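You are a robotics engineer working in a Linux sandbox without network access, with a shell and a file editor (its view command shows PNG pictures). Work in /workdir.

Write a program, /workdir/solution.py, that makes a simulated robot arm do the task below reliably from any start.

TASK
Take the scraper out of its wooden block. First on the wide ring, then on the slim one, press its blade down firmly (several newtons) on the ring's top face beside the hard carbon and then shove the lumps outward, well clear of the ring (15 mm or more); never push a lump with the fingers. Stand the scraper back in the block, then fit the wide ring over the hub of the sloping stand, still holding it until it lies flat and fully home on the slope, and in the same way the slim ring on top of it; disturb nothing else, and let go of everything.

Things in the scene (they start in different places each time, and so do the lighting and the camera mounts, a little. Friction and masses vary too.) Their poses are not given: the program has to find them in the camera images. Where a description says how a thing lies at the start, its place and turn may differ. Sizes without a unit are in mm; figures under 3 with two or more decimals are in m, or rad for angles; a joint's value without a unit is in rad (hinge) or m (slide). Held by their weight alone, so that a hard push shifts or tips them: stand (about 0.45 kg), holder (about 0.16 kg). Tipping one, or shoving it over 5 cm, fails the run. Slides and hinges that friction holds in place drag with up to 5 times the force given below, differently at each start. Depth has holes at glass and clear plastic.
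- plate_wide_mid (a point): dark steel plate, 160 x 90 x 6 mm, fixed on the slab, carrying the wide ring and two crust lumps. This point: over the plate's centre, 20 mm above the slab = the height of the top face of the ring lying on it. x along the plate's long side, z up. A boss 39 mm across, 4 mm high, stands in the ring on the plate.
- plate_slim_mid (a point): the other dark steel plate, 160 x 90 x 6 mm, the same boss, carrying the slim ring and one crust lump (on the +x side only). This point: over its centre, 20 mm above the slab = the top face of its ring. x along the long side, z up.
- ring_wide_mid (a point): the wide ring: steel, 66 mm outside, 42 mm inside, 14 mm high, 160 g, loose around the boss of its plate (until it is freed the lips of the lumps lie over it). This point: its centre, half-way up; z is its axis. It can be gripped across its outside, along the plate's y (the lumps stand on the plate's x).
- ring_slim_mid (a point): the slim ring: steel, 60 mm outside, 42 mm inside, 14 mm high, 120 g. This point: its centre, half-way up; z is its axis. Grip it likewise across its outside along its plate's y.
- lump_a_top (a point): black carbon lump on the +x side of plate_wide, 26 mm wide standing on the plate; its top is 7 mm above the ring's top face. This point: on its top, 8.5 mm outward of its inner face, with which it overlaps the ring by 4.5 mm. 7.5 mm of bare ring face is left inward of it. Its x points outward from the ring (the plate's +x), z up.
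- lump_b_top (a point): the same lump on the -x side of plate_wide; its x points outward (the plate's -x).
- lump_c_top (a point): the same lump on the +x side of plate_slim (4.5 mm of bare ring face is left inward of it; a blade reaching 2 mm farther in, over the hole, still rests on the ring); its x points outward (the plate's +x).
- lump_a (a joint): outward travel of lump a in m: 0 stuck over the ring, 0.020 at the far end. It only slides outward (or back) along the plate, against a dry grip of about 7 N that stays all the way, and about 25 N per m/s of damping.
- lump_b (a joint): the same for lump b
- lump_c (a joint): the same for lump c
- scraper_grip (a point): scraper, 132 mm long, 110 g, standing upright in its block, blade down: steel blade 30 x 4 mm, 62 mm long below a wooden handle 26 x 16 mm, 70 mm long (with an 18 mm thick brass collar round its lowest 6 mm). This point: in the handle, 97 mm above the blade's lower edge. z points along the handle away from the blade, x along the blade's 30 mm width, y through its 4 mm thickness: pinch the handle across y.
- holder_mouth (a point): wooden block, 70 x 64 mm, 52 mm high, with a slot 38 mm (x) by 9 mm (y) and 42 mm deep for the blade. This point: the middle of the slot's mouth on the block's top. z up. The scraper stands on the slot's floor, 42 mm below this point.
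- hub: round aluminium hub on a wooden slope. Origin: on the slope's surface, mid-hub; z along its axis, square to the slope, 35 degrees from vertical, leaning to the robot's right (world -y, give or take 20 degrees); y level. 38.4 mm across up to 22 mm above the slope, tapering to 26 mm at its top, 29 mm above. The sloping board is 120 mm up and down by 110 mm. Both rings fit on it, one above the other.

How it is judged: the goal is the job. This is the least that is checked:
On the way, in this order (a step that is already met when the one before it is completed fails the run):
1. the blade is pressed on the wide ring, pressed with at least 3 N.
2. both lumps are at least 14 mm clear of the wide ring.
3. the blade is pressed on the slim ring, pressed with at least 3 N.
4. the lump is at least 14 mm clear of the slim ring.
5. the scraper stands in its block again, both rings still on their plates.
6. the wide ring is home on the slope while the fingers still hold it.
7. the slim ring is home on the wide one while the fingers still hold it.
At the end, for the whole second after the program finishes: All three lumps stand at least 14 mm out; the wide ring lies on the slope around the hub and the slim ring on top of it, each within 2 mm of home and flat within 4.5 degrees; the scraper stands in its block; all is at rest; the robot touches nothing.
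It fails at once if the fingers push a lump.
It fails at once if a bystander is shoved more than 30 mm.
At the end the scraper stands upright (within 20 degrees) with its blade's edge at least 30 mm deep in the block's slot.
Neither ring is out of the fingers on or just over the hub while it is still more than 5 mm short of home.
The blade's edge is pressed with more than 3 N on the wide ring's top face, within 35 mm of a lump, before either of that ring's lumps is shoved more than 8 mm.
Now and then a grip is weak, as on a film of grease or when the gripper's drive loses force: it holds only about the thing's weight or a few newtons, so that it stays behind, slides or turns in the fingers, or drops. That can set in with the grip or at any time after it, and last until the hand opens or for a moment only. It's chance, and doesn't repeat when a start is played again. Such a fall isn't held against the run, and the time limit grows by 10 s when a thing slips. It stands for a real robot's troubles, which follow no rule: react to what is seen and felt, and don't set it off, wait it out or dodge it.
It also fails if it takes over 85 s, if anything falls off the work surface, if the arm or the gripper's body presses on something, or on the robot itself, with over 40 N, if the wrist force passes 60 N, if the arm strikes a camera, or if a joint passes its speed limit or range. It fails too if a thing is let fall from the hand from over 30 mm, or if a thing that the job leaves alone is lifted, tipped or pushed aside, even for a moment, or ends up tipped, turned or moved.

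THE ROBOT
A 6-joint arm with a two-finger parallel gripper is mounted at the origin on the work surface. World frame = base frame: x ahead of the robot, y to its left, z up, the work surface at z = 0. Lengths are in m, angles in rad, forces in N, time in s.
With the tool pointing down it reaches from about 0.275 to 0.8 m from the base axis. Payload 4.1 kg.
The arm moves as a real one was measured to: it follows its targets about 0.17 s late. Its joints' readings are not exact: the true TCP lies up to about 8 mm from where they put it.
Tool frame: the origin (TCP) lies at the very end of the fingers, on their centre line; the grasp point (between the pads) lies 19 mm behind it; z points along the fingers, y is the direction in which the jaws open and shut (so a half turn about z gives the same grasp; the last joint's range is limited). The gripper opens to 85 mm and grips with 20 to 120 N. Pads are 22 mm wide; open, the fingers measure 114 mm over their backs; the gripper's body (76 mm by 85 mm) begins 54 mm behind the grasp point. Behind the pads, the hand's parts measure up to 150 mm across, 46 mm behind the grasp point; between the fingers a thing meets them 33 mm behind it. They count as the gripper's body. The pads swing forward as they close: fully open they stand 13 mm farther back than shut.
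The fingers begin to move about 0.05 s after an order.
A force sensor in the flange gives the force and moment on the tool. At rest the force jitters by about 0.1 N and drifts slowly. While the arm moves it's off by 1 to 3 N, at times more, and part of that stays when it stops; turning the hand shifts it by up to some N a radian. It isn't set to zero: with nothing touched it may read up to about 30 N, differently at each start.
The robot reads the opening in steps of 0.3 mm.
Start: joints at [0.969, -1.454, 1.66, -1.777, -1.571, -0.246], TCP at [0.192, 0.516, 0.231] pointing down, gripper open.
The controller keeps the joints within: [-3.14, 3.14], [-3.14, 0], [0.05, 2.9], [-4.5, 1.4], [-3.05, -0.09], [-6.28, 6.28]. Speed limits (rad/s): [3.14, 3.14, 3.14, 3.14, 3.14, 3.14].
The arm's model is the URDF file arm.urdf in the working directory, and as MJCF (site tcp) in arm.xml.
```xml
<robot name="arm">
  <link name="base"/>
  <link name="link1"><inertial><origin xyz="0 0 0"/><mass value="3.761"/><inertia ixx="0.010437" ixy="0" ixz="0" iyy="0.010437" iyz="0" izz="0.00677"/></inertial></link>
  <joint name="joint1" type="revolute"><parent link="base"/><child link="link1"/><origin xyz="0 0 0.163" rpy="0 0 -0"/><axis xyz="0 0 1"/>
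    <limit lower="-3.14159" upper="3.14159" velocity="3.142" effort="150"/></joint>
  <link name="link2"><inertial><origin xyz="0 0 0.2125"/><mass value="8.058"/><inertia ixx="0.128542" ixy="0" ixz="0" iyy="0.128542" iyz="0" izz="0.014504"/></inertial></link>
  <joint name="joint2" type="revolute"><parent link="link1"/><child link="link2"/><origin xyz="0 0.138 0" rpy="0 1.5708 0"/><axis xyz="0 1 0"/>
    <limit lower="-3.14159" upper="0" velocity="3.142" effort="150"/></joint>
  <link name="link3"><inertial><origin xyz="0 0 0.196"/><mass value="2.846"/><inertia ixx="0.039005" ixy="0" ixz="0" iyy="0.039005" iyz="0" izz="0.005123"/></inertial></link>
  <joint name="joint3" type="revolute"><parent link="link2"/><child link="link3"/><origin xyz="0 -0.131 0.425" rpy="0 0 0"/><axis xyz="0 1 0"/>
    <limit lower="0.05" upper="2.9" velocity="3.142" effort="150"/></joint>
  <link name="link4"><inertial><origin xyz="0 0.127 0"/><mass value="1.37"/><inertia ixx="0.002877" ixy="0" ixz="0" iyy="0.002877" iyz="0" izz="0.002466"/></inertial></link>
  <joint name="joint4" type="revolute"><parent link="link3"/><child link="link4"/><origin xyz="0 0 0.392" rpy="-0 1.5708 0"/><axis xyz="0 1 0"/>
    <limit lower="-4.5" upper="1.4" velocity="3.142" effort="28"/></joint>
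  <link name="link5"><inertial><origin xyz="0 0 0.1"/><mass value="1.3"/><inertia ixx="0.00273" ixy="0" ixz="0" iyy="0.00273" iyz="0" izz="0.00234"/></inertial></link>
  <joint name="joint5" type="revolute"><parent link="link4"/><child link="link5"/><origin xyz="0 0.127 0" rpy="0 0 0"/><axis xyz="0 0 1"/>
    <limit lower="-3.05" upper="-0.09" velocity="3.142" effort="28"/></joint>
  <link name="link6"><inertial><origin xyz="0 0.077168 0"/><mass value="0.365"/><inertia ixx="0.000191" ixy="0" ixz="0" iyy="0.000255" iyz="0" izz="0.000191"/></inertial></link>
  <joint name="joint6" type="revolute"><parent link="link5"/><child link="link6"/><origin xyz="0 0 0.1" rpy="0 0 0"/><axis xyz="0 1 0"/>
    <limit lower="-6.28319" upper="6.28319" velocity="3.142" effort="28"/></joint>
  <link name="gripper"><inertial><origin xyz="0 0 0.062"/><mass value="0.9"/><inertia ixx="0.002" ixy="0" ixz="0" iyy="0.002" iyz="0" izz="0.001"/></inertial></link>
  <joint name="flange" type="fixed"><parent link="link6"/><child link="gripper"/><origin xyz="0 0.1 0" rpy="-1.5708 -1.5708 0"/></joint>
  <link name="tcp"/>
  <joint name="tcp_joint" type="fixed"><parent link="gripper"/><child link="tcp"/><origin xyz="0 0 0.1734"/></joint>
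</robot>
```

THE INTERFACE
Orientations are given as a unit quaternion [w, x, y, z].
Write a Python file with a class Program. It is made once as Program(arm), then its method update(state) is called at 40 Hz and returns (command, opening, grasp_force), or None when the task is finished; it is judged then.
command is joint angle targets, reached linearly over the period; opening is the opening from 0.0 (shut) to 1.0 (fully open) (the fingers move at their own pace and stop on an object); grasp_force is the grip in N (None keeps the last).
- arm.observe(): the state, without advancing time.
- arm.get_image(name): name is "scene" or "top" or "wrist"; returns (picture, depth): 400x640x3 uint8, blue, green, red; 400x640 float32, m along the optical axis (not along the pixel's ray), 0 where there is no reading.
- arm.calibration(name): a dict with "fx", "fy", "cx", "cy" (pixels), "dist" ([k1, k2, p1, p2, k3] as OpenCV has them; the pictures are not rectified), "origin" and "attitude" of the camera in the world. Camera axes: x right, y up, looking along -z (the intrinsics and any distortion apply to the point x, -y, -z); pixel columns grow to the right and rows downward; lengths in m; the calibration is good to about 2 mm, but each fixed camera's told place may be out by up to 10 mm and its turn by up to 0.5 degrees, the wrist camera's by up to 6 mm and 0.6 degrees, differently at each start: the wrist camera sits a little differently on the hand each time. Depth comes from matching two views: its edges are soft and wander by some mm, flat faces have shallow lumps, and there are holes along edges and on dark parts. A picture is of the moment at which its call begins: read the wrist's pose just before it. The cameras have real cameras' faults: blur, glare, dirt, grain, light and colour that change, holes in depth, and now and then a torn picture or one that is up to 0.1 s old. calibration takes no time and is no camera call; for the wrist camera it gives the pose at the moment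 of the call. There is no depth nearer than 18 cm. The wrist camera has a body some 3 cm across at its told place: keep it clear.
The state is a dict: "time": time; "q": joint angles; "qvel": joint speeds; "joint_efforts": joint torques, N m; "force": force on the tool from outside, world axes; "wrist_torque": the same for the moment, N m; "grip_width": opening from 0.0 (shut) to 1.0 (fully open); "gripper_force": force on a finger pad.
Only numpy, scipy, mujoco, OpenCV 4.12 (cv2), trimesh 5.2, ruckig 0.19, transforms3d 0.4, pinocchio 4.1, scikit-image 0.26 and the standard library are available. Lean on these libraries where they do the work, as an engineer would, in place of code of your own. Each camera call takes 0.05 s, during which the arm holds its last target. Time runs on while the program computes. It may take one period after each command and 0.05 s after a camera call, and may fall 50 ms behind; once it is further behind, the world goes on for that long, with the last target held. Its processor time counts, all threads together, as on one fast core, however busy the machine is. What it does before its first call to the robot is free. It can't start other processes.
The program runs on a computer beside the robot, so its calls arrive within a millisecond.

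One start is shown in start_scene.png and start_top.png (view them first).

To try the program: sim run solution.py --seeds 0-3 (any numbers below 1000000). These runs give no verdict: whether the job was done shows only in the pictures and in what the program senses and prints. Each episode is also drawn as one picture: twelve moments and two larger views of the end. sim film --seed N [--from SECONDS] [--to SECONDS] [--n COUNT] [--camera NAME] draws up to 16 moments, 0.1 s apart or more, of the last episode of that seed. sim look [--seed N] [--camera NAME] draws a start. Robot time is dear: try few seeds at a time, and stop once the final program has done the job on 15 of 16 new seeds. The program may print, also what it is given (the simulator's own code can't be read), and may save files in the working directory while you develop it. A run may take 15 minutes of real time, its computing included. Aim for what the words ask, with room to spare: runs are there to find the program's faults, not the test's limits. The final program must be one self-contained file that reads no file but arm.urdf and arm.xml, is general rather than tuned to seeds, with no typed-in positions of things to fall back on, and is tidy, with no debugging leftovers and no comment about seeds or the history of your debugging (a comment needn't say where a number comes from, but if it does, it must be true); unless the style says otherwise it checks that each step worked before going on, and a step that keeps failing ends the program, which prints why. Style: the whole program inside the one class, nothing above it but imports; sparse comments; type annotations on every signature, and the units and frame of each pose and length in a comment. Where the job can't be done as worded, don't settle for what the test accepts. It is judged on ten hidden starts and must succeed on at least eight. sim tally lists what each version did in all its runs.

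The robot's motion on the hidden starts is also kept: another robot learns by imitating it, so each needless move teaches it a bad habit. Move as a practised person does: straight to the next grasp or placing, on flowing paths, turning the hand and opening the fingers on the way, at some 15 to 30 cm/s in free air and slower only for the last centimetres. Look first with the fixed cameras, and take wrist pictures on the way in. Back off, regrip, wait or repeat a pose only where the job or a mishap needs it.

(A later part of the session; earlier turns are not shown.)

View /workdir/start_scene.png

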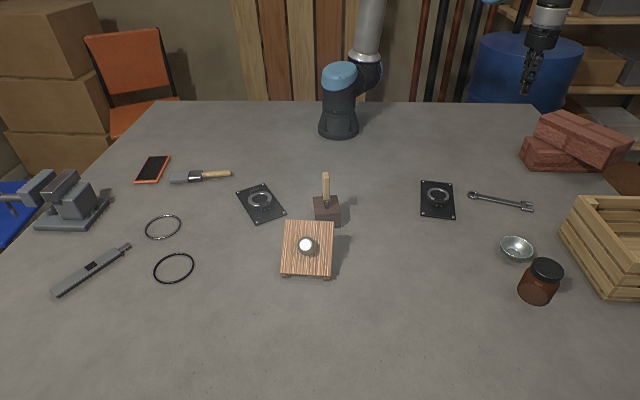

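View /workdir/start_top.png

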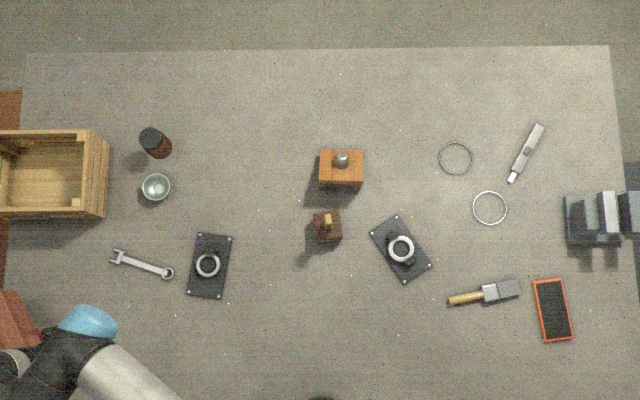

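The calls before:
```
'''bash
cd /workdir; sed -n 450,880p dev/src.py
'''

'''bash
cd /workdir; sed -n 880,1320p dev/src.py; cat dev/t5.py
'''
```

```text
        raise self.Mishap(f"the {name} ring does not lie home")

    def leave_hub(self) -> Steps:
        """Draws a held ring off the hub, if it is on it."""
        x, y, z = (np.linalg.inv(self.found["hub"]) @ self.hand() @ self.load)[:3, 3]  # m, hub frame
        if np.hypot(x, y) < 0.04 and 0 < z < 0.055:
            yield from self.move(self.shifted(self.planned(), self.found["hub"][:3, 2] * (0.06 - z)), 0.08)

    # ---------------------------------------------------------------- gripping and mishaps

    def width(self) -> float:
        return self.state["grip_width"] * self.JAW_SPAN

    def weak(self) -> bool:
        return self.state["gripper_force"] < 0.4 * self.grip_force

    def opening_for(self, name: str) -> float:
        return self.OPEN_FOR_HANDLE if name == "scraper" else self.OPEN_FOR_RING

    def called(self, name: str) -> str:
        return f"the {name} ring" if name in self.RADIUS else f"the {name}"

    def grasp(self, name: str, thing: np.ndarray) -> Steps:
        """Closes on the thing at the given pose, giving way upward as the pads swing forward and press it down."""
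        yield from self.arrive(0.0015)
        shift, turn = self.difference(self.hand(), self.planned())
        if np.linalg.norm(shift) > 0.004 or np.linalg.norm(turn) > 0.05:
            raise self.Mishap(f"the hand does not get to {self.called(name)}")
        full = 120.0 if name == "scraper" else 50.0
        self.opening, self.grip_force = 0.0, 20.0
        zero, squeezing = self.force(4), 0
        for tick in range(40):
            squeezing += self.state["gripper_force"] > 5 or tick > 14
            if squeezing > 7:
                break
            self.grip_force = min(full, 20 + full * squeezing / 4)
            self.creep(self.UP * np.clip(0.0005 * ((self.force(1) - zero)[2] - 3), 0, 0.02))
            yield
        self.note("closed", self.width() * 1000, self.state["gripper_force"], self.force(1) - zero)  #DEV
        low, high = (0.008, 0.032) if name == "scraper" else 2 * self.RADIUS[name] + np.array([-0.006, 0.003])
        if not low < self.width() < high:
            yield from self.release(self.opening_for(name))
            raise self.Mishap(f"the fingers did not close on {self.called(name)}")
        self.held, self.held_width, self.watch = name, self.width(), "force"
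        self.doubt = self.slipped = False
        self.taken_at = self.planned()
        self.load = np.linalg.inv(self.taken_at) @ thing
        self.load[2, 3] += (self.taken_at - self.hand())[:3, 3] @ self.taken_at[:3, 2]

    def release(self, opening: float) -> Steps:
        """Opens to a width (m) and returns once the pads are off the thing."""
        self.held, self.watch = None, None
        self.opening, free, deadline = opening, min(self.width() + 0.005, opening - 0.002), self.clock + 1.0
        yield
        while self.width() < free and self.clock < deadline:
            yield

    def review_grip(self) -> Steps:
        """After a mishap: finds out whether the thing is still between the fingers."""
        if not (self.held and self.doubt):
            return
        low = self.held in self.RADIUS and (self.hand()[2, 3] < 0.03 or self.from_hub(self.hand()) < 0.035)
        widths = [np.inf] * 4
        # The jolt of stopping must be over too, or it would pass for a touch.
        while len(widths) < 14 or widths[-4] - self.width() > 0.0005:
            if self.width() < (self.held_width - 0.004 if low else 0.003):
                yield from self.release(self.opening_for(self.held))
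                return
            widths.append(self.width())
            yield
        if self.width() < self.held_width - 0.004:
            self.held_width, self.slipped = self.width(), True

    def from_hub(self, pose: np.ndarray) -> float:
        return float(np.linalg.norm((pose - self.found["hub"])[:3, 3]))

    def set_down(self) -> Steps:
        """Lays the held thing back where it was taken, or else on the nearest free patch of slab.

        A ring that has not moved in the fingers is gripped afresh on the spot.
        """
        self.watch = "width"
        name, goal = self.held, self.taken_at
        hang = 0.10 if name == "scraper" else 0.025  # m it can reach below the TCP, at most
        if np.linalg.norm((self.hand() - goal)[:2, 3]) > 0.015 or self.distances(goal)["hub"] < 0.05:
            yield from self.leave_hub()
            if name == "scraper":
                spot = self.level_frame(self.free_spot(0.09), np.cross(self.UP, self.hand()[:3, 1]))
                goal = spot @ self.pose((0, 0, 0.010), (0, -np.pi / 4, 0)) @ self.FLIP
            else:
                spot = self.level_frame(self.free_spot(0.065), self.hand()[:3, 0])
                goal = self.raised(spot, self.RING_HEIGHT) @ self.ring_grip(name)
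            yield from self.travel(self.raised(goal, hang + 0.015), hang, 0.06)
        self.line_up(goal)
        speeds = ([0.002, 0.012, hang, hang + 0.025], [0.010, 0.025, 0.03, 0.08])
        gap, _ = yield from self.feel(goal, self.UP, 6.0, 4, speeds, 0.0)
        self.halt(self.hand())
        yield from self.release(self.opening_for(name))
        if name in self.RADIUS and gap < 0.002 and not self.slipped:
            yield from self.grasp(name, goal @ self.load)

    def check_load(self) -> None:
        """Raises a mishap if the last picture, and a second one, show that the held thing has moved in the fingers."""
        if not (self.held_upright() or self.held in self.RADIUS):
            return
        for again in (False, True):
            view = self.look("wrist") if again else self.view
            seen, share = self.measure_blade(view) if self.held == "scraper" else self.measure_held_ring(view)
            shift, turn = self.difference(self.load, seen)
            self.note("load", self.held, shift * 1000, np.degrees(turn[1]), share)  #DEV
            if share < 0.5:
                return
            if np.linalg.norm(shift) < 0.006 and abs(turn[1]) < 0.11:
                aside = shift @ self.load[:3, 0]
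                if abs(aside) > 0.002:
                    self.load = self.load @ self.pose((aside, 0, 0))
                return
        self.load, self.slipped = seen, True
        raise self.Mishap(f"{self.called(self.held)} has moved in the fingers")

    def search(self, what: str) -> Steps:
        """Looks for a fallen thing, nearest the hand first; returns a point on its top."""
        near = self.hand()[:3, 3]
        height = 0.18 if what == "scraper" else max(near[2] + 0.07, 0.10)
        for swing in (0, 0, 0.5, -1.0):
            goal = self.pose(turn=(0, 0, swing)) @ self.planned()
            goal[2, 3] = max(goal[2, 3], min(height, 0.2))
            yield from self.move(goal, 0.2, 0)
            yield from self.arrive(0.004)
            view = self.look("wrist")
            if what == "scraper" and self.handle_in_block(view):
                return self.raised(self.found["holder"], self.HANDLE_TOP)[:3, 3]
            place = self.nearest_stray(self.points(view, self.pose((0, 0, view.slab)), 2), near, 2)
            if place is None and goal[2, 3] > 0.175:
                place = self.nearest_stray(self.top_points([self.look("top") for _ in range(2)]), near, 3)
            self.note("search", place)  #DEV
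            if place is not None:
                if not 0.27 < np.linalg.norm(place[:2]) < 0.86:
                    raise self.Mishap(f"the {what} lies out of reach")
                return place
            height = 0.2
        raise self.Mishap(f"the {what} is nowhere to be seen")

    def free_spot(self, room: float) -> np.ndarray:
        """The point of bare slab between the plates, with some room (m) around it, that is nearest the hand."""
        points = self.map_points()
        taken = (cv2.blur(self.heights, (3, 3)).ravel() > 0.008) | np.isfinite(self.known_tops(points, 0.0))
        clear = cv2.distanceTransform((~taken).reshape(self.MAP_SIZE).astype(np.uint8), cv2.DIST_L2, 5).ravel()
        left, right = sorted(self.found[name][1, 3] for name in self.RADIUS)
        usable = (clear * self.CELL > room) & (points[:, 1] > left) & (points[:, 1] < right)
        points = points[usable & (abs(np.hypot(*points[:, :2].T) - 0.52) < 0.22)]
        if not len(points):
            raise self.Mishap("there is no room to set anything down")
        spot = points[np.linalg.norm(points[:, :2] - self.planned()[:2, 3], axis=1).argmin()]
        return np.array([*spot[:2], self.found["holder"][2, 3]])

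    def obstacles(self, thing: np.ndarray, radius: float) -> np.ndarray:
        """Points of the last picture and the tall parts of the map, except within a radius (m) of a thing's z axis."""
        seen, mapped = self.points(self.view, np.eye(4), 2), self.map_points()
        points = np.concatenate([seen, mapped[mapped[:, 2] > 0.04]])
        points = points[np.linalg.norm(points[:, :2] - thing[:2, 3], axis=1) < 0.25]
        return points[np.hypot(*self.apply(np.linalg.inv(thing), points)[:, :2].T) > radius]

    def turns_to(self, poses: Sequence[np.ndarray]) -> np.ndarray:
        """Angles (rad) through which the hand would have to turn to each TCP pose."""
        return np.array([np.linalg.norm(self.difference(self.planned(), pose)[1]) for pose in poses])

    def roomiest(self, grips: Sequence[np.ndarray], handicaps: Sequence[float], points: np.ndarray) -> np.ndarray:
        """The reachable TCP pose with the fewest points inside the open hand, after adding each one's handicap."""
        opening, costs = max(self.opening, self.OPEN_FOR_HANDLE), np.array(handicaps, float)
        for index, grip in enumerate(grips):
            x, y, z = self.apply(np.linalg.inv(grip), points).T  # m, TCP frame
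            tip = -0.0005 if opening < 0.06 else -0.006
            inside = ((abs(x) < 0.0115 + np.clip(tip - z, 0, 0.004)) & (abs(y) < opening / 2 + 0.016) & (z < tip)
                      | (abs(x) < 0.024) & (abs(y) < 0.080) & (z < -0.040)
                      | (abs(x) < 0.044) & (abs(y) < 0.048) & (z < -0.066)
                      | (abs(x - 0.07) < 0.042) & (abs(y + 0.022) < 0.026) & (z < -0.116))
            costs[index] += max(inside.sum() - 6, 0)
        for index in np.argsort(costs):
            if costs[index] < 80 and self.reachable(grips[index]):
                self.note("roomiest", index, len(costs), costs[index])  #DEV
                return grips[index]
        raise self.Mishap("there is no room for the hand")

    # ---------------------------------------------------------------- moving

    def forward(self, q: np.ndarray) -> np.ndarray:
        self.data.qpos[:] = q + self.DROOP
        mujoco.mj_kinematics(self.model, self.data)
        tcp, out = self.data.site("tcp"), np.eye(4)
        out[:3, :3], out[:3, 3] = tcp.xmat.reshape(3, 3), tcp.xpos
        return out

    def inverse(self, goal: np.ndarray, start: np.ndarray, speed: float = 2.6) -> np.ndarray:
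        """Joint angles for a TCP pose, at most one period away from `start` at a joint speed in rad/s."""
        q, jacobian = start.copy(), np.zeros((6, 6))
        for _ in range(4):
            error = np.concatenate(self.difference(self.forward(q), goal))
            mujoco.mj_comPos(self.model, self.data)
            mujoco.mj_jacSite(self.model, self.data, jacobian[:3], jacobian[3:], self.data.site("tcp").id)
            q += jacobian.T @ np.linalg.solve(jacobian @ jacobian.T + 1e-4 * np.eye(6), error)
            q = np.clip(q, self.model.jnt_range[:, 0] + 0.1, self.model.jnt_range[:, 1] - 0.1)
        return start + (q - start) / max(1.0, abs(q - start).max() / (speed * self.DT))

    def reachable(self, goal: np.ndarray) -> bool:
        q, start = self.target.copy(), self.planned()
        q[5] = np.arctan2(np.sin(q[5]), np.cos(q[5]))
        shift, turn = self.difference(start, goal)
        for share in np.linspace(0, 1, 15):
            q = self.inverse(self.displaced(start, share * shift, share * turn), q, np.inf)
        return bool(np.linalg.norm((self.forward(q) - goal)[:3]) < 0.001 and q[2] > 0.3)

    def hand(self) -> np.ndarray:
        return self.forward(self.state["q"])

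    def force(self, count: int) -> np.ndarray:
        """Mean of the last force readings, N, not zeroed."""
        return np.mean(self.forces[-count:], axis=0)

    def stroke(self, shift: np.ndarray, turn: np.ndarray, speed: float) -> Stroke:
        """A smooth straight move (m, rad, m/s) that starts now. Strokes that overlap in time add up, and so blend."""
        length, angle = np.linalg.norm(shift), np.linalg.norm(turn)
        ramp = np.clip(max(min(np.sqrt(length / 0.6), max(0.2, speed / 0.5)), np.sqrt(angle / 3)), 0.12, 0.45)
        span = max(ramp, length / speed, angle / 1.4)
        return SimpleNamespace(shift=shift, turn=turn, ramp=ramp, span=span, end=self.clock + span + ramp)

    @staticmethod
    def progress(stroke: Stroke, time: float | np.ndarray) -> float | np.ndarray:
        def run_up(t: float | np.ndarray) -> float | np.ndarray:
            u = np.clip(t / stroke.ramp, 0, 1)
            return stroke.ramp * (u ** 3 - u ** 4 / 2) + np.maximum(t - stroke.ramp, 0)

        elapsed = np.minimum(time - stroke.end, 0) + stroke.span + stroke.ramp
        return (run_up(elapsed) - run_up(elapsed - stroke.span)) / stroke.span

    def planned(self, time: float = np.inf, count: int | None = None) -> np.ndarray:
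        """The commanded TCP pose at a time on the clock; by default where the running strokes end."""
        out = self.base.copy()
        for stroke in self.strokes[:count]:
            share = self.progress(stroke, time)
            out = self.displaced(out, share * stroke.shift, share * stroke.turn)
        return out

    def begin(self, goal: np.ndarray, speed: float) -> Stroke:
        self.strokes.append(self.stroke(*self.difference(self.planned(), goal), speed))
        return self.strokes[-1]

    def creep(self, velocity: np.ndarray) -> None:
        self.base[:3, 3] += velocity * self.DT

    def halt(self, pose: np.ndarray) -> None:
        self.base, self.strokes = pose.copy(), []

    def stop(self) -> None:
        """Stops at once, or, when under way sideways, at the last point commanded on the path."""
        sent, hand = self.planned(self.clock), self.hand()
        self.halt(sent if np.linalg.norm((sent - hand)[:2, 3]) > 0.012 else hand)

    def until(self, time: float) -> Steps:
        while self.clock < time - 1e-6:
            yield

    def arrive(self, tolerance: float) -> Steps:
        """Waits for the lagging arm to come within a distance (m) of where it was sent."""
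        yield from self.until(max([stroke.end for stroke in self.strokes], default=0))
        deadline = self.clock + 0.6
        while np.linalg.norm((self.hand() - self.planned())[:3, 3]) > tolerance and self.clock < deadline:
            yield

    def move(self, goal: np.ndarray, speed: float, blend: float = 1.0) -> Steps:
        """Moves straight to a TCP pose; leaves the share `blend` of its slowing down to overlap the next move."""
        stroke = self.begin(goal, speed)
        yield from self.until(stroke.end - blend * stroke.ramp)

    def line_up(self, goal: np.ndarray) -> Stroke:
        """Starts to move straight above a TCP pose, and to turn like it."""
        return self.begin(self.raised(goal, (self.planned() - goal)[2, 3]), 0.08)

    def glide(self, goal: np.ndarray, speed: float, zero: np.ndarray) -> Steps:
        """A move close to things, broken off if something resists; zero is the force reading without load, N."""
        stroke = self.begin(goal, speed)
        while self.clock < stroke.end - 0.5 * stroke.ramp:
            yield
            if (zero - self.force(2)) @ stroke.shift > 5 * np.linalg.norm(stroke.shift):
                self.slipped = True
                raise self.Mishap("bumped into something")

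    def lift_off(self, height: float, look_at: float) -> Steps:
        """Starts to rise by a height (m), and takes a wrist picture once the hand is `look_at` (m) up."""
        start, stroke = self.hand()[2, 3], self.begin(self.raised(self.planned(), height), 0.13)
        while self.hand()[2, 3] < start + look_at and self.clock < stroke.end + 0.3:
            yield
        self.look("wrist")

    def travel(self, goal: np.ndarray, hang: float, radius: float) -> Steps:
        """Arcs over whatever is in the way to a TCP pose, and returns while still coming down to it.

        hang, radius: how far the hand and its load reach below and around the TCP, m.
        """
        disc = cv2.getStructuringElement(cv2.MORPH_ELLIPSE, (2 * round(radius / self.CELL) + 1,) * 2)
        start = self.planned()
        shift, turn = self.difference(start, goal)
        shift[2] = 0
        line = start[:3, 3] + np.linspace(0, 1, 100)[:, None] * shift
        needed = cv2.dilate(self.heights, disc)[tuple(self.cell(line).T)] + hang + 0.015  # TCP heights, m
        low = max(goal[2, 3], needed[-1] + 0.001)
        top = max(needed.max() + 0.012, start[2, 3], low)
        rise = self.stroke(self.UP * (top - start[2, 3]), np.zeros(3), 0.2)
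        # Turn the long way round rather than wind the last joint up to its limit.
        wound = self.target[5] - turn[2]
        unwind = self.UP * 2 * np.pi * np.sign(wound) * (abs(wound) > 4.4)
        cross = self.stroke(shift, turn + unwind, 0.27)
        fall = self.stroke(self.UP * (low - top), np.zeros(3), 0.16)
        times = self.clock + np.arange(0, 8, self.DT)
        ongoing = start[2, 3] + sum((self.progress(s, times) - 1) * s.shift[2] for s in self.strokes)

        def collides(strokes: Sequence[Program.Stroke]) -> bool:
            share = self.progress(cross, times)
            z = ongoing + sum(self.progress(s, times) * s.shift[2] for s in strokes)
            away = share * (np.linalg.norm(shift) + 0.03 * np.linalg.norm(turn)) > 0.001
            return bool((away & (z < needed[np.round(share * 99).astype(int)])).any())

        while collides([rise]) and cross.end - cross.span - cross.ramp < rise.end + 1:
            cross.end += self.DT
        fall.end = max(cross.end + 0.1, rise.end + fall.span)
        while collides([rise, fall]) and fall.end - fall.span - fall.ramp < cross.end:
            fall.end += self.DT
        cross.turn = turn
        self.strokes += [rise, cross, fall, SimpleNamespace(**vars(cross) | {"shift": np.zeros(3), "turn": unwind})]
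        yield from self.until(max(cross.end - 0.15, fall.end - max(fall.ramp, 0.25)))

    def turn_above(self, goal: np.ndarray) -> Steps:
        """Gets straight above a TCP pose and turned like it, high enough for the whole hand to swing round."""
        above = self.raised(goal, max((self.planned() - goal)[2, 3], 0))
        if self.turns_to([goal])[0] > 0.25:
            yield from self.travel(above, 0.0, 0.11)
        else:
            yield from self.move(above, 0.1)

    def sight(self, what: str, drop: float, measure: Callable[..., Fit], *args: Any) -> Steps:
        """Measures a pose while the hand sinks straight down by `drop` (m), until two pictures agree."""
        self.begin(self.raised(self.planned(), -drop), 0.05)
        yield from self.until(self.clock + 0.25)
        seen: list[np.ndarray] = []
        for attempt in range(8):
            frame, share = measure(self.look("wrist"), *args)
            self.note(what, frame[:3, 3] * 1000, np.degrees(np.arctan2(frame[1, 0], frame[0, 0])), frame[2, 2], share)  #DEV
            if share > 0.45:
                for other in seen:
                    if np.linalg.norm((frame - other)[:2, 3]) < 0.0012 and frame[:3, 2] @ other[:3, 2] > 0.999:
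                        # A late picture was taken from higher up, and so shows things too low.
                        frame[2, 3] = max(frame[2, 3], other[2, 3])
                        self.check_load()
                        return frame
                seen.append(frame)
            elif attempt >= 3 and not seen:
                break
            yield from self.until(self.clock + 0.1)
        raise self.Mishap(f"the wrist camera does not show the {what}")

    def feel(self, goal: np.ndarray, axis: np.ndarray, force: float, ticks: int,
             speeds: tuple[Sequence[float], Sequence[float]], beyond: float = 0.005) -> Steps:
        """Advances against `axis` until it has pressed with about `force` (N) for some ticks, giving way sideways.

        goal: TCP pose at which contact is due. speeds: distances from it (m) and the speeds there (m/s).
        Returns how far short of the goal the hand ended (m), and the force reading without load (N), which is
        None if nothing pressed back up to `beyond` (m) past the goal.
        """
        zero, speed, touched, firm, slack = self.force(6), 0.0, False, 0, 0
        deadline = self.clock + 7
        while True:
            load = self.force(1) - zero
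            push, gap = load @ axis, (self.hand() - goal)[:3, 3] @ axis
            firm = firm + 1 if touched and push > 0.7 * force else 0
            if firm >= ticks or gap < -beyond or self.clock > deadline:
                self.note("felt", gap * 1000, load, firm)  #DEV
                return gap, zero if firm >= ticks else None
            slack = slack + 1 if push < 1.5 else 0
            touched = touched and slack < 12
            if touched:
                aside = load - push * axis
                aside *= max(0.0, 1 - 1.2 / (np.linalg.norm(aside) + 1e-9))
                speed = np.clip(0.0004 * (force - push), -0.01, 0.004) if push > 1.5 else min(speed + 0.001, 0.012)
                self.creep(np.clip(0.0007 * aside, -0.008, 0.008) - axis * speed)
            elif push > 3:
                # Take back what the arm still has to catch up, except for what makes the wanted force.
                sent = self.planned(self.clock)
                ahead = (self.hand() - sent)[:3, 3] @ axis
                self.halt(self.shifted(sent, axis * (ahead - force / 15000)))
                touched, speed = True, 0.0
            else:
                zero = zero + 0.05 * load
                running = -(self.planned(self.clock + self.DT) - self.planned(self.clock))[:3, 3] @ axis / self.DT
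                left = (self.planned(self.clock) - goal)[:3, 3] @ axis
                wanted = min(np.interp(left, *speeds), 0.025 if self.doubt and left < 0.055 else np.inf)
                speed = min(speed + 0.012, max(wanted - max(running, 0), 0))
                self.creep(-axis * speed)
            yield

    # ---------------------------------------------------------------- finding things

    def measure_mount(self, view: View) -> Fit:
        """How far the wrist camera sits from its told place (m, TCP frame), from the outline of the open pads."""
        tip, parts = -0.0132, []  # m, TCP frame
        for side in (-1, 1):
            inner, outer = side * self.JAW_SPAN / 2, side * 0.050
            for a, b in (((0.0106, outer - side * 0.001, tip - 0.0004), (0.0106, inner + side * 0.001, tip - 0.0004)),
                         ((0.008, inner, tip), (-0.008, inner, tip)),
                         ((-0.011, inner, tip - 0.003), (-0.011, inner, tip - 0.023)),
                         ((0.011, outer, tip - 0.009), (0.011, outer, tip - 0.002))):
                parts.append(self.polyline([a, b] if side > 0 else [b, a], 0.0007 if a[1] != b[1] else 0.0015))
        hand, share = self.fit_outline(view, -self.brightness(view), np.concatenate(parts), view.hand,
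                                       (0.009, 0.009, 0.008, 0, 0, 0))
        return self.mount_error - (np.linalg.inv(view.hand) @ hand)[:3, 3], share

    def measure_holder(self, view: View, guess: np.ndarray) -> Fit:
        guess = self.facing(self.raised(guess, view.slab - guess[2, 3]), view.hand[:3, 0])
        image = self.terraces(view, guess, [(self.HOLDER_TOP - 0.005, self.HOLDER_TOP - 0.002)])
        outline = self.rectangle(0.035, 0.032, self.HOLDER_TOP, 0.002)
        outline = outline[outline[:, 0, 0] > -0.02]  # the scraper hides the rear edge
        return self.fit_outline(view, image, outline, guess, (0.03, 0.03, 0, 0, 0, 0.25))

    def handle_in_block(self, view: View) -> bool:
        x, y, z = self.points(view, self.found["holder"]).T
        count = ((abs(x) < 0.024) & (abs(y) < 0.014) & (z > 0.060) & (z < 0.125)).sum()
        self.note("handle", count)  #DEV
        return bool(count > 60)

    def measure_plate(self, view: View, guess: np.ndarray, name: str) -> Fit:
        guess = self.raised(guess, view.slab - guess[2, 3])
        image = self.terraces(view, guess, [(0.0015, 0.0045), (0.015, 0.018)])
```

```text
        image = self.terraces(view, guess, [(0.0015, 0.0045), (0.015, 0.018)])
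        outline = np.concatenate([self.rectangle(0.080, 0.045, self.PLATE_TOP, 0.003),
                                  self.ring_outline(name, self.RING_TOP)[::2]])
        plate, share = self.fit_outline(view, image, outline, guess, (0.02, 0.02, 0, 0, 0, 0.2))
        if name == "slim" and len(self.lump_top(view, plate, -1)) > 80 + 2 * len(self.lump_top(view, plate, 1)):
            plate = plate @ self.pose(turn=(0, 0, np.pi))
        return plate, share

    def lump_top(self, view: View, plate: np.ndarray, side: int) -> np.ndarray:
        """How far out from the plate's centre (m) each point seen on the lump's top lies."""
        x, y, z = self.points(view, plate).T
        return side * x[(abs(y) < 0.011) & (abs(z - self.LUMP_TOP) < 0.002) & (abs(side * x - 0.05) < 0.03)]

    def measure_lumps(self, view: View, plate: np.ndarray, name: str) -> dict[int, float]:
        """Gap (m) between the ring's seat and the lump on each side of the plate; NaN where it is hidden."""
        plate, share = self.measure_plate(view, plate, name)
        gaps = {}
        for side in (1, -1) if name == "wide" else (1,):
            top, gaps[side] = self.lump_top(view, plate, side), np.nan
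            if share > 0.45 and len(top) > 80:
                inner, outer = np.percentile(top, [3, 97]) - self.RADIUS[name]
                gaps[side] = min(inner - 0.0005, outer - 0.0165)  # the blade may hide the inner end
        return gaps

    def measure_blade(self, view: View) -> Fit:
        """The edge's pose in the TCP frame, from the blade's front side; the last one if that is hidden."""
        points, (row, column) = self.points(view, view.hand), self.cell(view.hand[:3, 3])
        floor = self.heights[max(row - 10, 0):row + 11, max(column - 10, 0):column + 11].max() + view.slab + 0.005
        points = points[(abs(points[:, 1]) < 0.003) & (abs(points[:, 0]) < 0.08) & (points[:, 2] > 0.015)]
        x, _, z = points[self.apply(view.hand, points)[:, 2] > floor].T
        if len(x) < 50:
            return self.load, 0.0
        near = z < np.median(z)
        for tolerance in (0.004, 0.002, 0.001, 0.001):
            slope, offset = np.polyfit(z[near], x[near], 1)
            near = abs(x - slope * z - offset) < tolerance
            if near.sum() < 40:
                return self.load, 0.0
        tip = np.percentile(z[near], 95) + 0.0063  # m; depth misses the last bit of the blade
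        corner = self.pose((slope * tip + offset, 0, tip), (0, np.arctan(slope), 0))
        return corner @ self.pose((-0.015, 0, 0)) @ self.FLIP, float(near.mean())

    def measure_scraper(self, view: View, place: np.ndarray) -> Fit:
        """Pose of a fallen scraper near a point, by fitting its two boxes to what is new there."""
        points = self.strays(view, place, 0.12)
        if len(points) < 300:
            return np.eye(4), 0.0
        points = points[::len(points) // 300]

        def misfit(step: np.ndarray, start: np.ndarray) -> np.ndarray:
            local = self.apply(np.linalg.inv(start @ self.pose(step[:3], step[3:])), points)
            boxes = [abs(local - (0, 0, middle)) - half
                     for middle, half in ((0.031, (0.015, 0.002, 0.031)), (0.097, (0.013, 0.008, 0.035)))]
            return np.minimum(*[np.linalg.norm(np.maximum(b, 0), axis=1) + np.minimum(b.max(1), 0) for b in boxes])

        centre, fits = np.median(points, axis=0), []
        axis = np.linalg.svd(points - centre, full_matrices=False)[2][0]
        for z in (axis, -axis):
            toward = view.camera[:3, 3] - centre
            x = np.cross(self.UP if abs(z[2]) < 0.8 else toward, z)
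            x /= np.linalg.norm(x)
            start = np.eye(4)
            start[:3] = np.c_[x, np.cross(z, x), z, centre + z * (np.percentile((points - centre) @ z, 99) - 0.132)]
            for roll, half in ((0, 0.006), (np.pi / 2, 0.013)):
                rolled = start @ self.pose((0, -half, 0), (0, 0, roll))
                fit = least_squares(misfit, np.zeros(6), args=(rolled,), loss="cauchy", f_scale=0.001,
                                    x_scale=[1, 1, 1, 15, 15, 60], max_nfev=20)
                fits.append((fit.cost, rolled @ self.pose(fit.x[:3], fit.x[3:]), float(np.mean(abs(fit.fun) < 0.0015))))
        return fits[np.argmin([fit[0] for fit in fits])][1:]

    def ring_outline(self, name: str, z: float = 0.0) -> np.ndarray:
        return np.concatenate([self.circle(self.RADIUS[name], z), self.circle(self.BORE, z)[:, ::-1]])

    def measure_ring(self, view: View, guess: np.ndarray, name: str) -> Fit:
        image = self.terraces(view, guess, [(-0.005, -0.002)])
        return self.fit_outline(view, image, self.ring_outline(name), guess, (0.014, 0.014, 0, 0, 0, 0))

    def measure_lying_ring(self, view: View, guess: np.ndarray, name: str) -> Fit:
        return self.measure_ring(view, self.raised(guess, view.slab + self.RING_TOP - guess[2, 3]), name)

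    def measure_loose_ring(self, view: View, place: np.ndarray, name: str) -> Fit:
        """Pose of a ring near a point, however it is tilted: its top face is the largest plane of what is new there."""
        points = self.strays(view, place, 0.06)
        if len(points) < 200:
            return np.eye(4), 0.0
        few = points[::len(points) // 200]
        a, b, c = few[np.random.default_rng(0).integers(len(few), size=(3, 200))]
        normals = np.cross(b - a, c - a)
        normals /= np.linalg.norm(normals, axis=1, keepdims=True) + 1e-12
        votes = (abs(few @ normals.T - (a * normals).sum(1)) < 0.001).sum(0) * (abs(normals[:, 2]) > 0.4)
        best = votes.argmax()
        face = points[abs((points - a[best]) @ normals[best]) < 0.0015]
        normal, _, _ = self.fit_plane(face, (1.0, 0.001, 0.001))
        return self.measure_ring(view, self.slope_frame(face.mean(0), normal, self.AHEAD), name)

    def measure_held_ring(self, view: View) -> Fit:
        """The held ring's pose in the TCP frame, from the colour picture: it is too near for depth."""
        outer, bore = self.circle(self.RADIUS[self.held] - 0.0007, 0), self.circle(self.BORE, 0)
        lower = self.circle(self.BORE, -self.RING_HEIGHT)
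        outline = np.concatenate([outer, bore, lower[lower[:, 0, 0] < 0]])
        ring, share = self.fit_outline(view, self.brightness(view), outline, view.hand @ self.load,
                                       (0.005, 0, 0.007, 0, 0.3, 0), signed=False)
        return np.linalg.inv(view.hand) @ ring, share

    def measure_slope(self, view: View, guess: np.ndarray) -> Fit:
        for tolerances in ((0.02, 0.008, 0.004, 0.003), (0.003, 0.002)):
            points = self.points(view, guess, 2 if view.name == "wrist" else 1)
            x, y, z = abs(points.T)
            points = points[(x < 0.05) & (y < 0.05) & (np.hypot(x, y) > 0.037) & (z < 0.035)]
            if len(points) < 100:
                return guess, 0.0
            normal, distance, share = self.fit_plane(points, tolerances)
            world = guess[:3, :3] @ normal
            guess = self.slope_frame(self.apply(guess, normal * distance), world, -self.UP)
        return guess, share

    def measure_hub(self, view: View, guess: np.ndarray) -> Fit:
        slope, share = self.measure_slope(view, guess)
        if share < 0.4:
            return guess, 0.0
        image = self.terraces(view, slope, [(0.0225, 0.0265)])
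        return self.fit_outline(view, image, self.circle(0.017, 0.0245), slope, (0.025, 0.025, 0, 0, 0, 0))

    def ring_is_home(self, view: View, name: str) -> bool:
        slope, share = self.measure_slope(view, self.found["hub"])
        ring, seen = self.measure_ring(view, slope @ self.pose((0, 0, self.HOME[name])), name)
        points = self.points(view, ring)
        radius = np.hypot(*points[:, :2].T)
        face = points[(radius > self.BORE + 0.002) & (radius < self.RADIUS[name] - 0.002) & (abs(points[:, 2]) < 0.012)]
        if share < 0.4 or len(face) < 150:
            return False
        normal, height, _ = self.fit_plane(face, (0.006, 0.002, 0.001))
        self.note("home", height * 1000, np.degrees(np.arccos(normal[2])), (np.linalg.inv(slope) @ ring)[:2, 3] * 1000, seen, len(face))  #DEV
        return bool(abs(height) < 0.0018 and normal[2] > np.cos(0.06))

    # ---------------------------------------------------------------- the height map

    def cell(self, points: np.ndarray) -> np.ndarray:
        cells = np.round((points[..., :2] - self.MAP_CORNER) / self.CELL)
        return np.clip(cells, 0, np.subtract(self.MAP_SIZE, 1)).astype(int)

    def map_points(self) -> np.ndarray:
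        xy = np.indices(self.MAP_SIZE).reshape(2, -1).T * self.CELL + self.MAP_CORNER
        return np.c_[xy, self.heights.ravel()]

    def cell_sums(self, points: np.ndarray, weights: np.ndarray | None = None) -> np.ndarray:
        index = np.ravel_multi_index(self.cell(points).T, self.MAP_SIZE)
        sums = np.bincount(index, weights, np.prod(self.MAP_SIZE)).reshape(self.MAP_SIZE).astype(np.float32)
        sums[[0, -1]] = sums[:, [0, -1]] = 0
        return sums

    def top_points(self, views: Sequence[View]) -> np.ndarray:
        """The views' points, z counted from the slab, without the arm and its smeared edges."""
        clouds = []
        for view in views:
            cloud = self.apply(self.raised(view.camera, -view.slab).astype(np.float32), view.cloud)
            arm = cv2.dilate((view.valid & (cloud[..., 2] > 0.16)).astype(np.uint8), np.ones((13, 13)))
            clouds.append(cloud[view.valid & (arm == 0) & (cloud[..., 2] > -0.04)])
        return np.concatenate(clouds) - self.top_error * [1, 1, 0]

    def height_map(self, points: np.ndarray) -> np.ndarray:
        total, count = (cv2.GaussianBlur(sums, (0, 0), 0.7) + 0.01 * cv2.GaussianBlur(sums, (0, 0), 3)
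                        for sums in (self.cell_sums(points, points[:, 2]), self.cell_sums(points)))
        return total / np.maximum(count, 1e-4)

    def relief(self, name: str, x: np.ndarray, y: np.ndarray) -> tuple[np.ndarray, np.ndarray]:
        """A thing's rough heights (m) at the start, at places (m) in its own frame, and where they apply."""
        half = {"holder": (0.035, 0.032), "hub": (0.060 * np.cos(self.SLOPE), 0.055)}.get(name, (0.080, 0.045))
        inside, r = (abs(x) < half[0]) & (abs(y) < half[1]), np.hypot(x, y)
        if name == "holder":
            height = np.where((abs(x) < 0.013) & (abs(y) < 0.008), 0.11, self.HOLDER_TOP)
        elif name == "hub":
            height = 0.058 - x * np.tan(self.SLOPE)
        else:
            out = (abs(x) if name == "wide" else x) - self.RADIUS[name]
            lump = (out > -self.LIP) & (out < 0.012) & (abs(y) < 0.013)
            height = np.select([lump, r < self.BORE, r < self.RADIUS[name]],
                               [self.LUMP_TOP, self.BOSS_TOP, self.RING_TOP], self.PLATE_TOP)
        return height * inside, (abs(x) < half[0] + 0.01) & (abs(y) < half[1] + 0.01)

    def match_relief(self, heights: np.ndarray, name: str) -> tuple[np.ndarray, float]:
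        """Best pose of a thing in the height map, and its relative squared error."""
        reach = 26  # cells
        x, y = (np.indices((2 * reach + 1,) * 2) - reach) * self.CELL
        corner = np.zeros(2, int)
        for step in (30, 6):
            matches = []
            for yaw in np.radians(np.arange(0, 180 if name in ("wide", "holder") else 360, step)):
                shape, mask = self.relief(name, x * np.cos(yaw) + y * np.sin(yaw), y * np.cos(yaw) - x * np.sin(yaw))
                shape = cv2.GaussianBlur(shape, (0, 0), 0.9).astype(np.float32)
                errors = cv2.matchTemplate(heights, shape, cv2.TM_SQDIFF, mask=mask.astype(np.float32))
                cell = np.unravel_index(errors.argmin(), errors.shape)
                matches.append((errors[cell] / (shape[mask] ** 2).sum(), yaw, cell))
            error, yaw, cell = min(matches)
            xy = self.MAP_CORNER + (corner + cell + reach) * self.CELL
            corner = np.maximum(np.subtract(cell, 4), 0)
            heights = heights[corner[0]:corner[0] + 2 * reach + 9, corner[1]:corner[1] + 2 * reach + 9]
        return self.pose((*xy, 0), (0, 0, yaw)), float(error)

    def distances(self, pose: np.ndarray) -> dict[str, float]:
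        """Level distances (m) from a pose to the holder, the hub and the plates."""
        return {name: float(np.linalg.norm((frame - pose)[:2, 3])) for name, frame in self.found.items()}

    def known_tops(self, points: np.ndarray, margin: float) -> np.ndarray:
        """Height (m) of the holder, stand or plate, each widened by a margin (m), at the points; else -inf."""
        tops = np.full(len(points), -np.inf)
        for name, frame in self.found.items():
            level = self.level_frame(frame[:3, 3], frame[:3, 0])
            x, y, _ = self.apply(np.linalg.inv(level), points).T
            r = np.hypot(x, y) - margin
            if name == "holder":
                inside = (abs(x) < 0.035 + margin) & (abs(y) < 0.032 + margin)
                top = np.where(self.in_block & (r < 0.025), self.HANDLE_TOP + 0.01, self.HOLDER_TOP)
            elif name == "hub":
                inside = (abs(x - 0.003) < 0.055 + margin) & (abs(y) < 0.055 + margin)
                r = np.hypot(*self.apply(np.linalg.inv(frame), points)[:, :2].T) - margin
                stack = self.RING_HEIGHT * len(self.seated)
                proud = np.select([r < 0.019, r < self.RADIUS["wide"]], [self.HUB_HEIGHT, stack])
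                top = frame[2, 3] - np.minimum(x, 0.049) * np.tan(self.SLOPE) + proud / np.cos(self.SLOPE)
            else:
                inside = (abs(x) < 0.080 + margin) & (abs(y) < 0.045 + margin)
                out = (abs(x) if name == "wide" else x) - self.RADIUS[name]
                lump = (out > (-self.LIP if name in self.on_plate else 0.015) - margin) & (out < 0.04 + margin)
                ring = (name in self.on_plate) & (r < self.RADIUS[name])
                top = np.select([lump & (abs(y) < 0.013 + margin), ring, r < 0.0195],
                                [self.LUMP_TOP + 0.002, self.RING_TOP, self.BOSS_TOP], self.PLATE_TOP + 0.001)
            tops = np.where(inside, np.maximum(tops, top), tops)
        return tops

    def excess(self, points: np.ndarray) -> np.ndarray:
        """How far (m) points stand above all that is known to be there; their z is counted from the slab."""
        clutter = cv2.blur(self.heights, (3, 3))
        clutter[(clutter < 0.006) | np.isfinite(self.known_tops(self.map_points(), 0.016)).reshape(self.MAP_SIZE)] = 0
        clutter = cv2.dilate(clutter, np.ones((7, 7)))[tuple(self.cell(points).T)]
        return points[:, 2] - np.maximum(np.where(clutter > 0.03, np.inf, clutter), self.known_tops(points, 0.004))

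    def nearest_stray(self, points: np.ndarray, near: np.ndarray, density: int) -> np.ndarray | None:
        """Top middle of the patch nearest a point that is new since the start; density: points per map cell."""
        points = points[abs(points[:, 2] - 0.08) < 0.073]
        points = points[self.excess(points) > 0.007]
        crowded = (self.cell_sums(points) >= density).astype(np.uint8)
        patches = cv2.morphologyEx(crowded, cv2.MORPH_OPEN, np.ones((2, 2)))
        count, labels = cv2.connectedComponents(cv2.dilate(patches, np.ones((3, 3))))
        labels = labels[tuple(self.cell(points).T)]
        places = []
        for label in range(1, count):
            own = points[labels == label]
            low, high = np.percentile(own, [2, 98], axis=0)
            if high[2] > 0.011 and 15 < len(np.unique(self.cell(own), axis=0)) < 450:
                places.append(np.array([*(low + high)[:2] / 2, high[2]]))
        return places[np.argmin([np.linalg.norm((place - near)[:2]) for place in places])] if places else None

    def strays(self, view: View, place: np.ndarray, radius: float) -> np.ndarray:
        """The view's points on the largest new thing within a radius (m) of a place."""
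        points = self.points(view, self.pose((0, 0, view.slab)))
        points = points[(np.linalg.norm(points[:, :2] - place[:2], axis=1) < radius) & (points[:, 2] > 0.004)]
        points = points[self.excess(points) > 0.004]
        crowded = (self.cell_sums(points) > 5).astype(np.uint8)
        cells = tuple(self.cell(points).T)
        labels = cv2.connectedComponents(cv2.dilate(crowded, np.ones((3, 3))))[1][cells] * crowded[cells]
        tall = np.bincount(labels[(points[:, 2] > 0.011) & (labels > 0)], minlength=2)
        return points[labels == (tall.argmax() if tall.max() > 100 else -1)] + self.UP * view.slab

    # ---------------------------------------------------------------- pictures

    def look(self, name: str) -> View:
        """Takes a picture. camera: its pose (OpenCV axes); hand: the TCP's pose; cloud: m, camera frame."""
        q = self.arm.observe()["q"]
        told = self.arm.calibration(name)
        picture, depth = self.arm.get_image(name)
        hand, camera = self.forward(q), self.pose(told["origin"])
        camera[:3, :3] = Rotation.from_quat(told["attitude"], scalar_first=True).as_matrix() * [1, -1, -1]
        if name == "wrist":
            camera = hand @ self.pose(self.mount_error) @ np.linalg.inv(self.forward(q - self.DROOP)) @ camera
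        matrix = np.array([[told["fx"], 0, told["cx"]], [0, told["fy"], told["cy"]], [0, 0, 1]])
        dist = np.array(told["dist"], float)
        if name not in self.rays:
            pixels = np.indices(depth.shape, np.float32)[::-1].reshape(2, -1).T
            flat = cv2.undistortPoints(pixels[:, None].copy(), matrix, dist).reshape(*depth.shape, 2)
            self.rays[name] = np.dstack([flat, np.ones_like(depth)])
        cloud = self.rays[name] * depth[..., None]
        self.view = SimpleNamespace(name=name, picture=picture, valid=depth > 0, cloud=cloud,
                                    camera=camera, hand=hand, matrix=matrix, dist=dist, slab=0.0)
        self.level(self.view)
        return self.view

    def level(self, view: View) -> None:
        """Turns the view until the slab is level in it, and sets view.slab to the slab's height there, m."""
        points = self.points(view, np.eye(4), 6)
        points = points[(abs(points[:, 2]) < 0.03) & (np.linalg.norm(points[:, :2], axis=1) < 0.9)]
        if len(points) < 300:
            return
        wrist = view.name == "wrist"
        normal, distance, _ = self.fit_plane(points, (0.004, 0.003, 0.002, 0.002) if wrist else (0.02, 0.008, 0.005))
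        pivot = view.hand[:3, 3] if wrist else np.median(points, axis=0)
        turn = self.pose(pivot, np.cross(normal, self.UP)) @ self.pose(-pivot)
        view.camera, view.hand = turn @ view.camera, turn @ view.hand
        view.slab = pivot[2] - (normal @ pivot - distance)

    def points(self, view: View, frame: np.ndarray, stride: int = 1) -> np.ndarray:
        """The view's measured points in the given frame, m."""
        cloud = view.cloud[::stride, ::stride][view.valid[::stride, ::stride]]
        return self.apply((np.linalg.inv(frame) @ view.camera).astype(np.float32), cloud)

    def project(self, view: View, frame: np.ndarray, points: np.ndarray) -> np.ndarray:
        """Pixels of points given in the frame, m."""
        local = self.apply(np.linalg.inv(view.camera) @ frame, points.reshape(-1, 3))
        pixels = cv2.projectPoints(local, np.zeros(3), np.zeros(3), view.matrix, view.dist)[0]
        return pixels.reshape(*points.shape[:-1], 2)

    @staticmethod
    def terraces(view: View, frame: np.ndarray, bands: Sequence[tuple[float, float]]) -> np.ndarray:
        """Image that rises by 1 across each band of height (m) over the frame.

        Holes are filled from the left, as the depth shadow of a near thing falls to its left.
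        """
        row = (np.linalg.inv(frame) @ view.camera)[2].astype(np.float32)
        height = view.cloud @ row[:3] + row[3]
        source = np.maximum.accumulate(np.where(view.valid, np.arange(height.shape[1]), 0), axis=1)
        height = cv2.medianBlur(np.take_along_axis(height, source, 1), 3)
        return sum(np.clip((height - low) / (high - low), 0, 1) for low, high in bands)

    @staticmethod
    def brightness(view: View) -> np.ndarray:
        return 2 * np.log(cv2.cvtColor(view.picture, cv2.COLOR_BGR2GRAY).astype(np.float32) + 12)

    def fit_outline(self, view: View, image: np.ndarray, outline: np.ndarray, frame: np.ndarray,
                    spans: Sequence[float], signed: bool = True) -> Fit:
        """Moves the frame until the outline given in it lies on edges of the image (falling outward, if signed).

        spans: how far to search along and about the frame's axes (m, rad); 0 keeps that one fixed.
        """
        free = np.flatnonzero(spans)
        spans = np.array(spans, float)[free]

        def moved(base: np.ndarray, step: np.ndarray) -> np.ndarray:
            full = np.zeros(6)
            full[free] = step
            return base @ self.pose(full[:3], full[3:])

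        def linearise(base: np.ndarray) -> tuple[np.ndarray, np.ndarray, np.ndarray]:
            ends = self.project(view, base, outline)
            middle, along = ends.mean(1), ends[:, 1] - ends[:, 0]
            outward = np.c_[-along[:, 1], along[:, 0]] / np.linalg.norm(along, axis=1, keepdims=True)
            slopes = [(self.project(view, moved(base, step), outline).mean(1) - middle) / 1e-4
                      for step in np.eye(len(free)) * 1e-4]
            return middle, outward, np.stack(slopes, -1)

        def gradients(blur: float) -> np.ndarray:
            smooth = cv2.GaussianBlur(image, (0, 0), blur)
            return np.dstack([cv2.Sobel(smooth, -1, 1, 0), cv2.Sobel(smooth, -1, 0, 1)]) * (blur * 2.5 / 8)

        def strength(field: np.ndarray, pixels: np.ndarray, outward: np.ndarray) -> np.ndarray:
            slope = cv2.remap(field, pixels.astype(np.float32), None, cv2.INTER_LINEAR)
            fall = -(slope[..., 0] * outward[:, :1] + slope[..., 1] * outward[:, 1:])
            return fall if signed else abs(fall)

        middle, outward, slopes = linearise(frame)
        counts = np.minimum(np.ceil(spans * np.linalg.norm(slopes, axis=1).mean(0) / 3), 15).astype(int)
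        grid = np.stack(np.meshgrid(*[np.linspace(-s, s, 2 * n + 1) for s, n in zip(spans, counts)]), -1)
        grid = grid.reshape(-1, len(free))
        few = slice(None, None, max(1, len(middle) // 60))
        pixels = middle[few, None] + (slopes[few] @ grid.T).transpose(0, 2, 1)
        score = np.tanh(strength(gradients(2.0), pixels, outward[few].astype(np.float32))).sum(0)
        frame = moved(frame, grid[score.argmax()])

        field = gradients(1.0)
        for reach in (4.0, 2.5, 2.0):  # pixels
            middle, outward, slopes = linearise(frame)
            offsets = np.arange(-reach, reach + 0.1, 0.25)
            profile = strength(field, middle[:, None] + offsets[:, None] * outward[:, None], outward)
            peak = profile.argmax(1)
            found = (profile.max(1) > 0.15) & (peak > 0) & (peak < len(offsets) - 1)
            design, error = np.einsum("ni,nik->nk", outward, slopes), offsets[peak]
            for _ in range(4):
                weighted = design.T * (found / (1 + (error / (0.4 * reach)) ** 2))
                step = np.linalg.solve(weighted @ design + np.diag(spans ** -2), weighted @ offsets[peak])
                error = offsets[peak] - design @ step
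            frame = moved(frame, step)
        return frame, float(np.mean(found & (abs(error) < 1.5)))

    # ---------------------------------------------------------------- geometry

    @staticmethod
    def pose(shift: Sequence[float] = (0, 0, 0), turn: Sequence[float] = (0, 0, 0)) -> np.ndarray:
        """Pose from a shift (m) and a rotation vector (rad)."""
        out = np.eye(4)
        out[:3, :3], out[:3, 3] = cv2.Rodrigues(np.array(turn, float))[0], shift
        return out

    @staticmethod
    def apply(pose: np.ndarray, points: np.ndarray) -> np.ndarray:
        return points @ pose[:3, :3].T + pose[:3, 3]

    @staticmethod
    def difference(a: np.ndarray, b: np.ndarray) -> tuple[np.ndarray, np.ndarray]:
        """Shift (m) and rotation vector (rad) that displace pose a to pose b."""
        return b[:3, 3] - a[:3, 3], Rotation.from_matrix(b[:3, :3] @ a[:3, :3].T).as_rotvec()

    def displaced(self, pose: np.ndarray, shift: np.ndarray, turn: np.ndarray) -> np.ndarray:
        out = self.pose(turn=turn) @ pose
        out[:3, 3] = pose[:3, 3] + shift
        return out

    def shifted(self, pose: np.ndarray, shift: np.ndarray) -> np.ndarray:
        return self.pose(shift) @ pose

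    def raised(self, pose: np.ndarray, height: float) -> np.ndarray:
        return self.shifted(pose, self.UP * height)

    def facing(self, frame: np.ndarray, heading: np.ndarray) -> np.ndarray:
        """The frame or its half turn about z, whichever has its x nearer the heading."""
        return frame if frame[:3, 0] @ heading >= 0 else frame @ self.pose(turn=(0, 0, np.pi))

    @staticmethod
    def slope_frame(point: np.ndarray, normal: np.ndarray, heading: np.ndarray) -> np.ndarray:
        """Frame at a point with z along the normal and x as near the heading as it can be."""
        x = heading - normal * (heading @ normal)
        x /= np.linalg.norm(x)
        return np.vstack([np.c_[x, np.cross(normal, x), normal, point], (0, 0, 0, 1)])

    def level_frame(self, point: np.ndarray, heading: np.ndarray) -> np.ndarray:
        return self.slope_frame(point, self.UP, heading)

    @staticmethod
    def fit_plane(points: np.ndarray, tolerances: Sequence[float]) -> tuple[np.ndarray, float, float]:
        """Robust plane z = a x + b y + c: its unit normal, its distance from the origin (m), the share of inliers."""
        design = np.c_[points[:, :2], np.ones(len(points))]
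        error = points[:, 2] - np.median(points[:, 2])
        for tolerance in tolerances:
            keep = abs(error) < tolerance
            a, b, c = fit = np.linalg.lstsq(design[keep], points[keep, 2], rcond=None)[0]
            error = points[:, 2] - design @ fit
        scale = np.linalg.norm([a, b, 1])
        return np.array([-a, -b, 1]) / scale, c / scale, float(keep.mean())

    @staticmethod
    def polyline(corners: Sequence[Sequence[float]], step: float) -> np.ndarray:
        """An outline as short segments (n, 2, 3), m; seen from the camera, the inside lies to their left."""
        parts = []
        for a, b in zip(np.array(corners[:-1], float), np.array(corners[1:], float)):
from off import *
from src import Program
p=make(Program); p.top_error=np.zeros(3); p.note=lambda *a:None
for f in sorted(glob.glob('/workdir/data/cap_*')):
    d=pickle.load(open(f,'rb')); p.found={}; p.arm.set(*d['top'][0],d['state']); next(p.survey())
    H=np.clip(p.height_map(p.top_points([p.look("top")])),-.01,.11); o=[]
    for n in ('hub','holder','wide','slim'):
        h=H.copy(); e=p.match_relief(h,n)[1]; cv2.circle(h,p.cell(p.found[n][:3,3])[::-1].tolist(),11,0,-1)
        if n=='slim': cv2.circle(h,p.cell(p.found['wide'][:3,3])[::-1].tolist(),11,0,-1)
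        o+=[e,p.match_relief(h,n)[1]]
    print(f[-9:-4],np.array(o))
```

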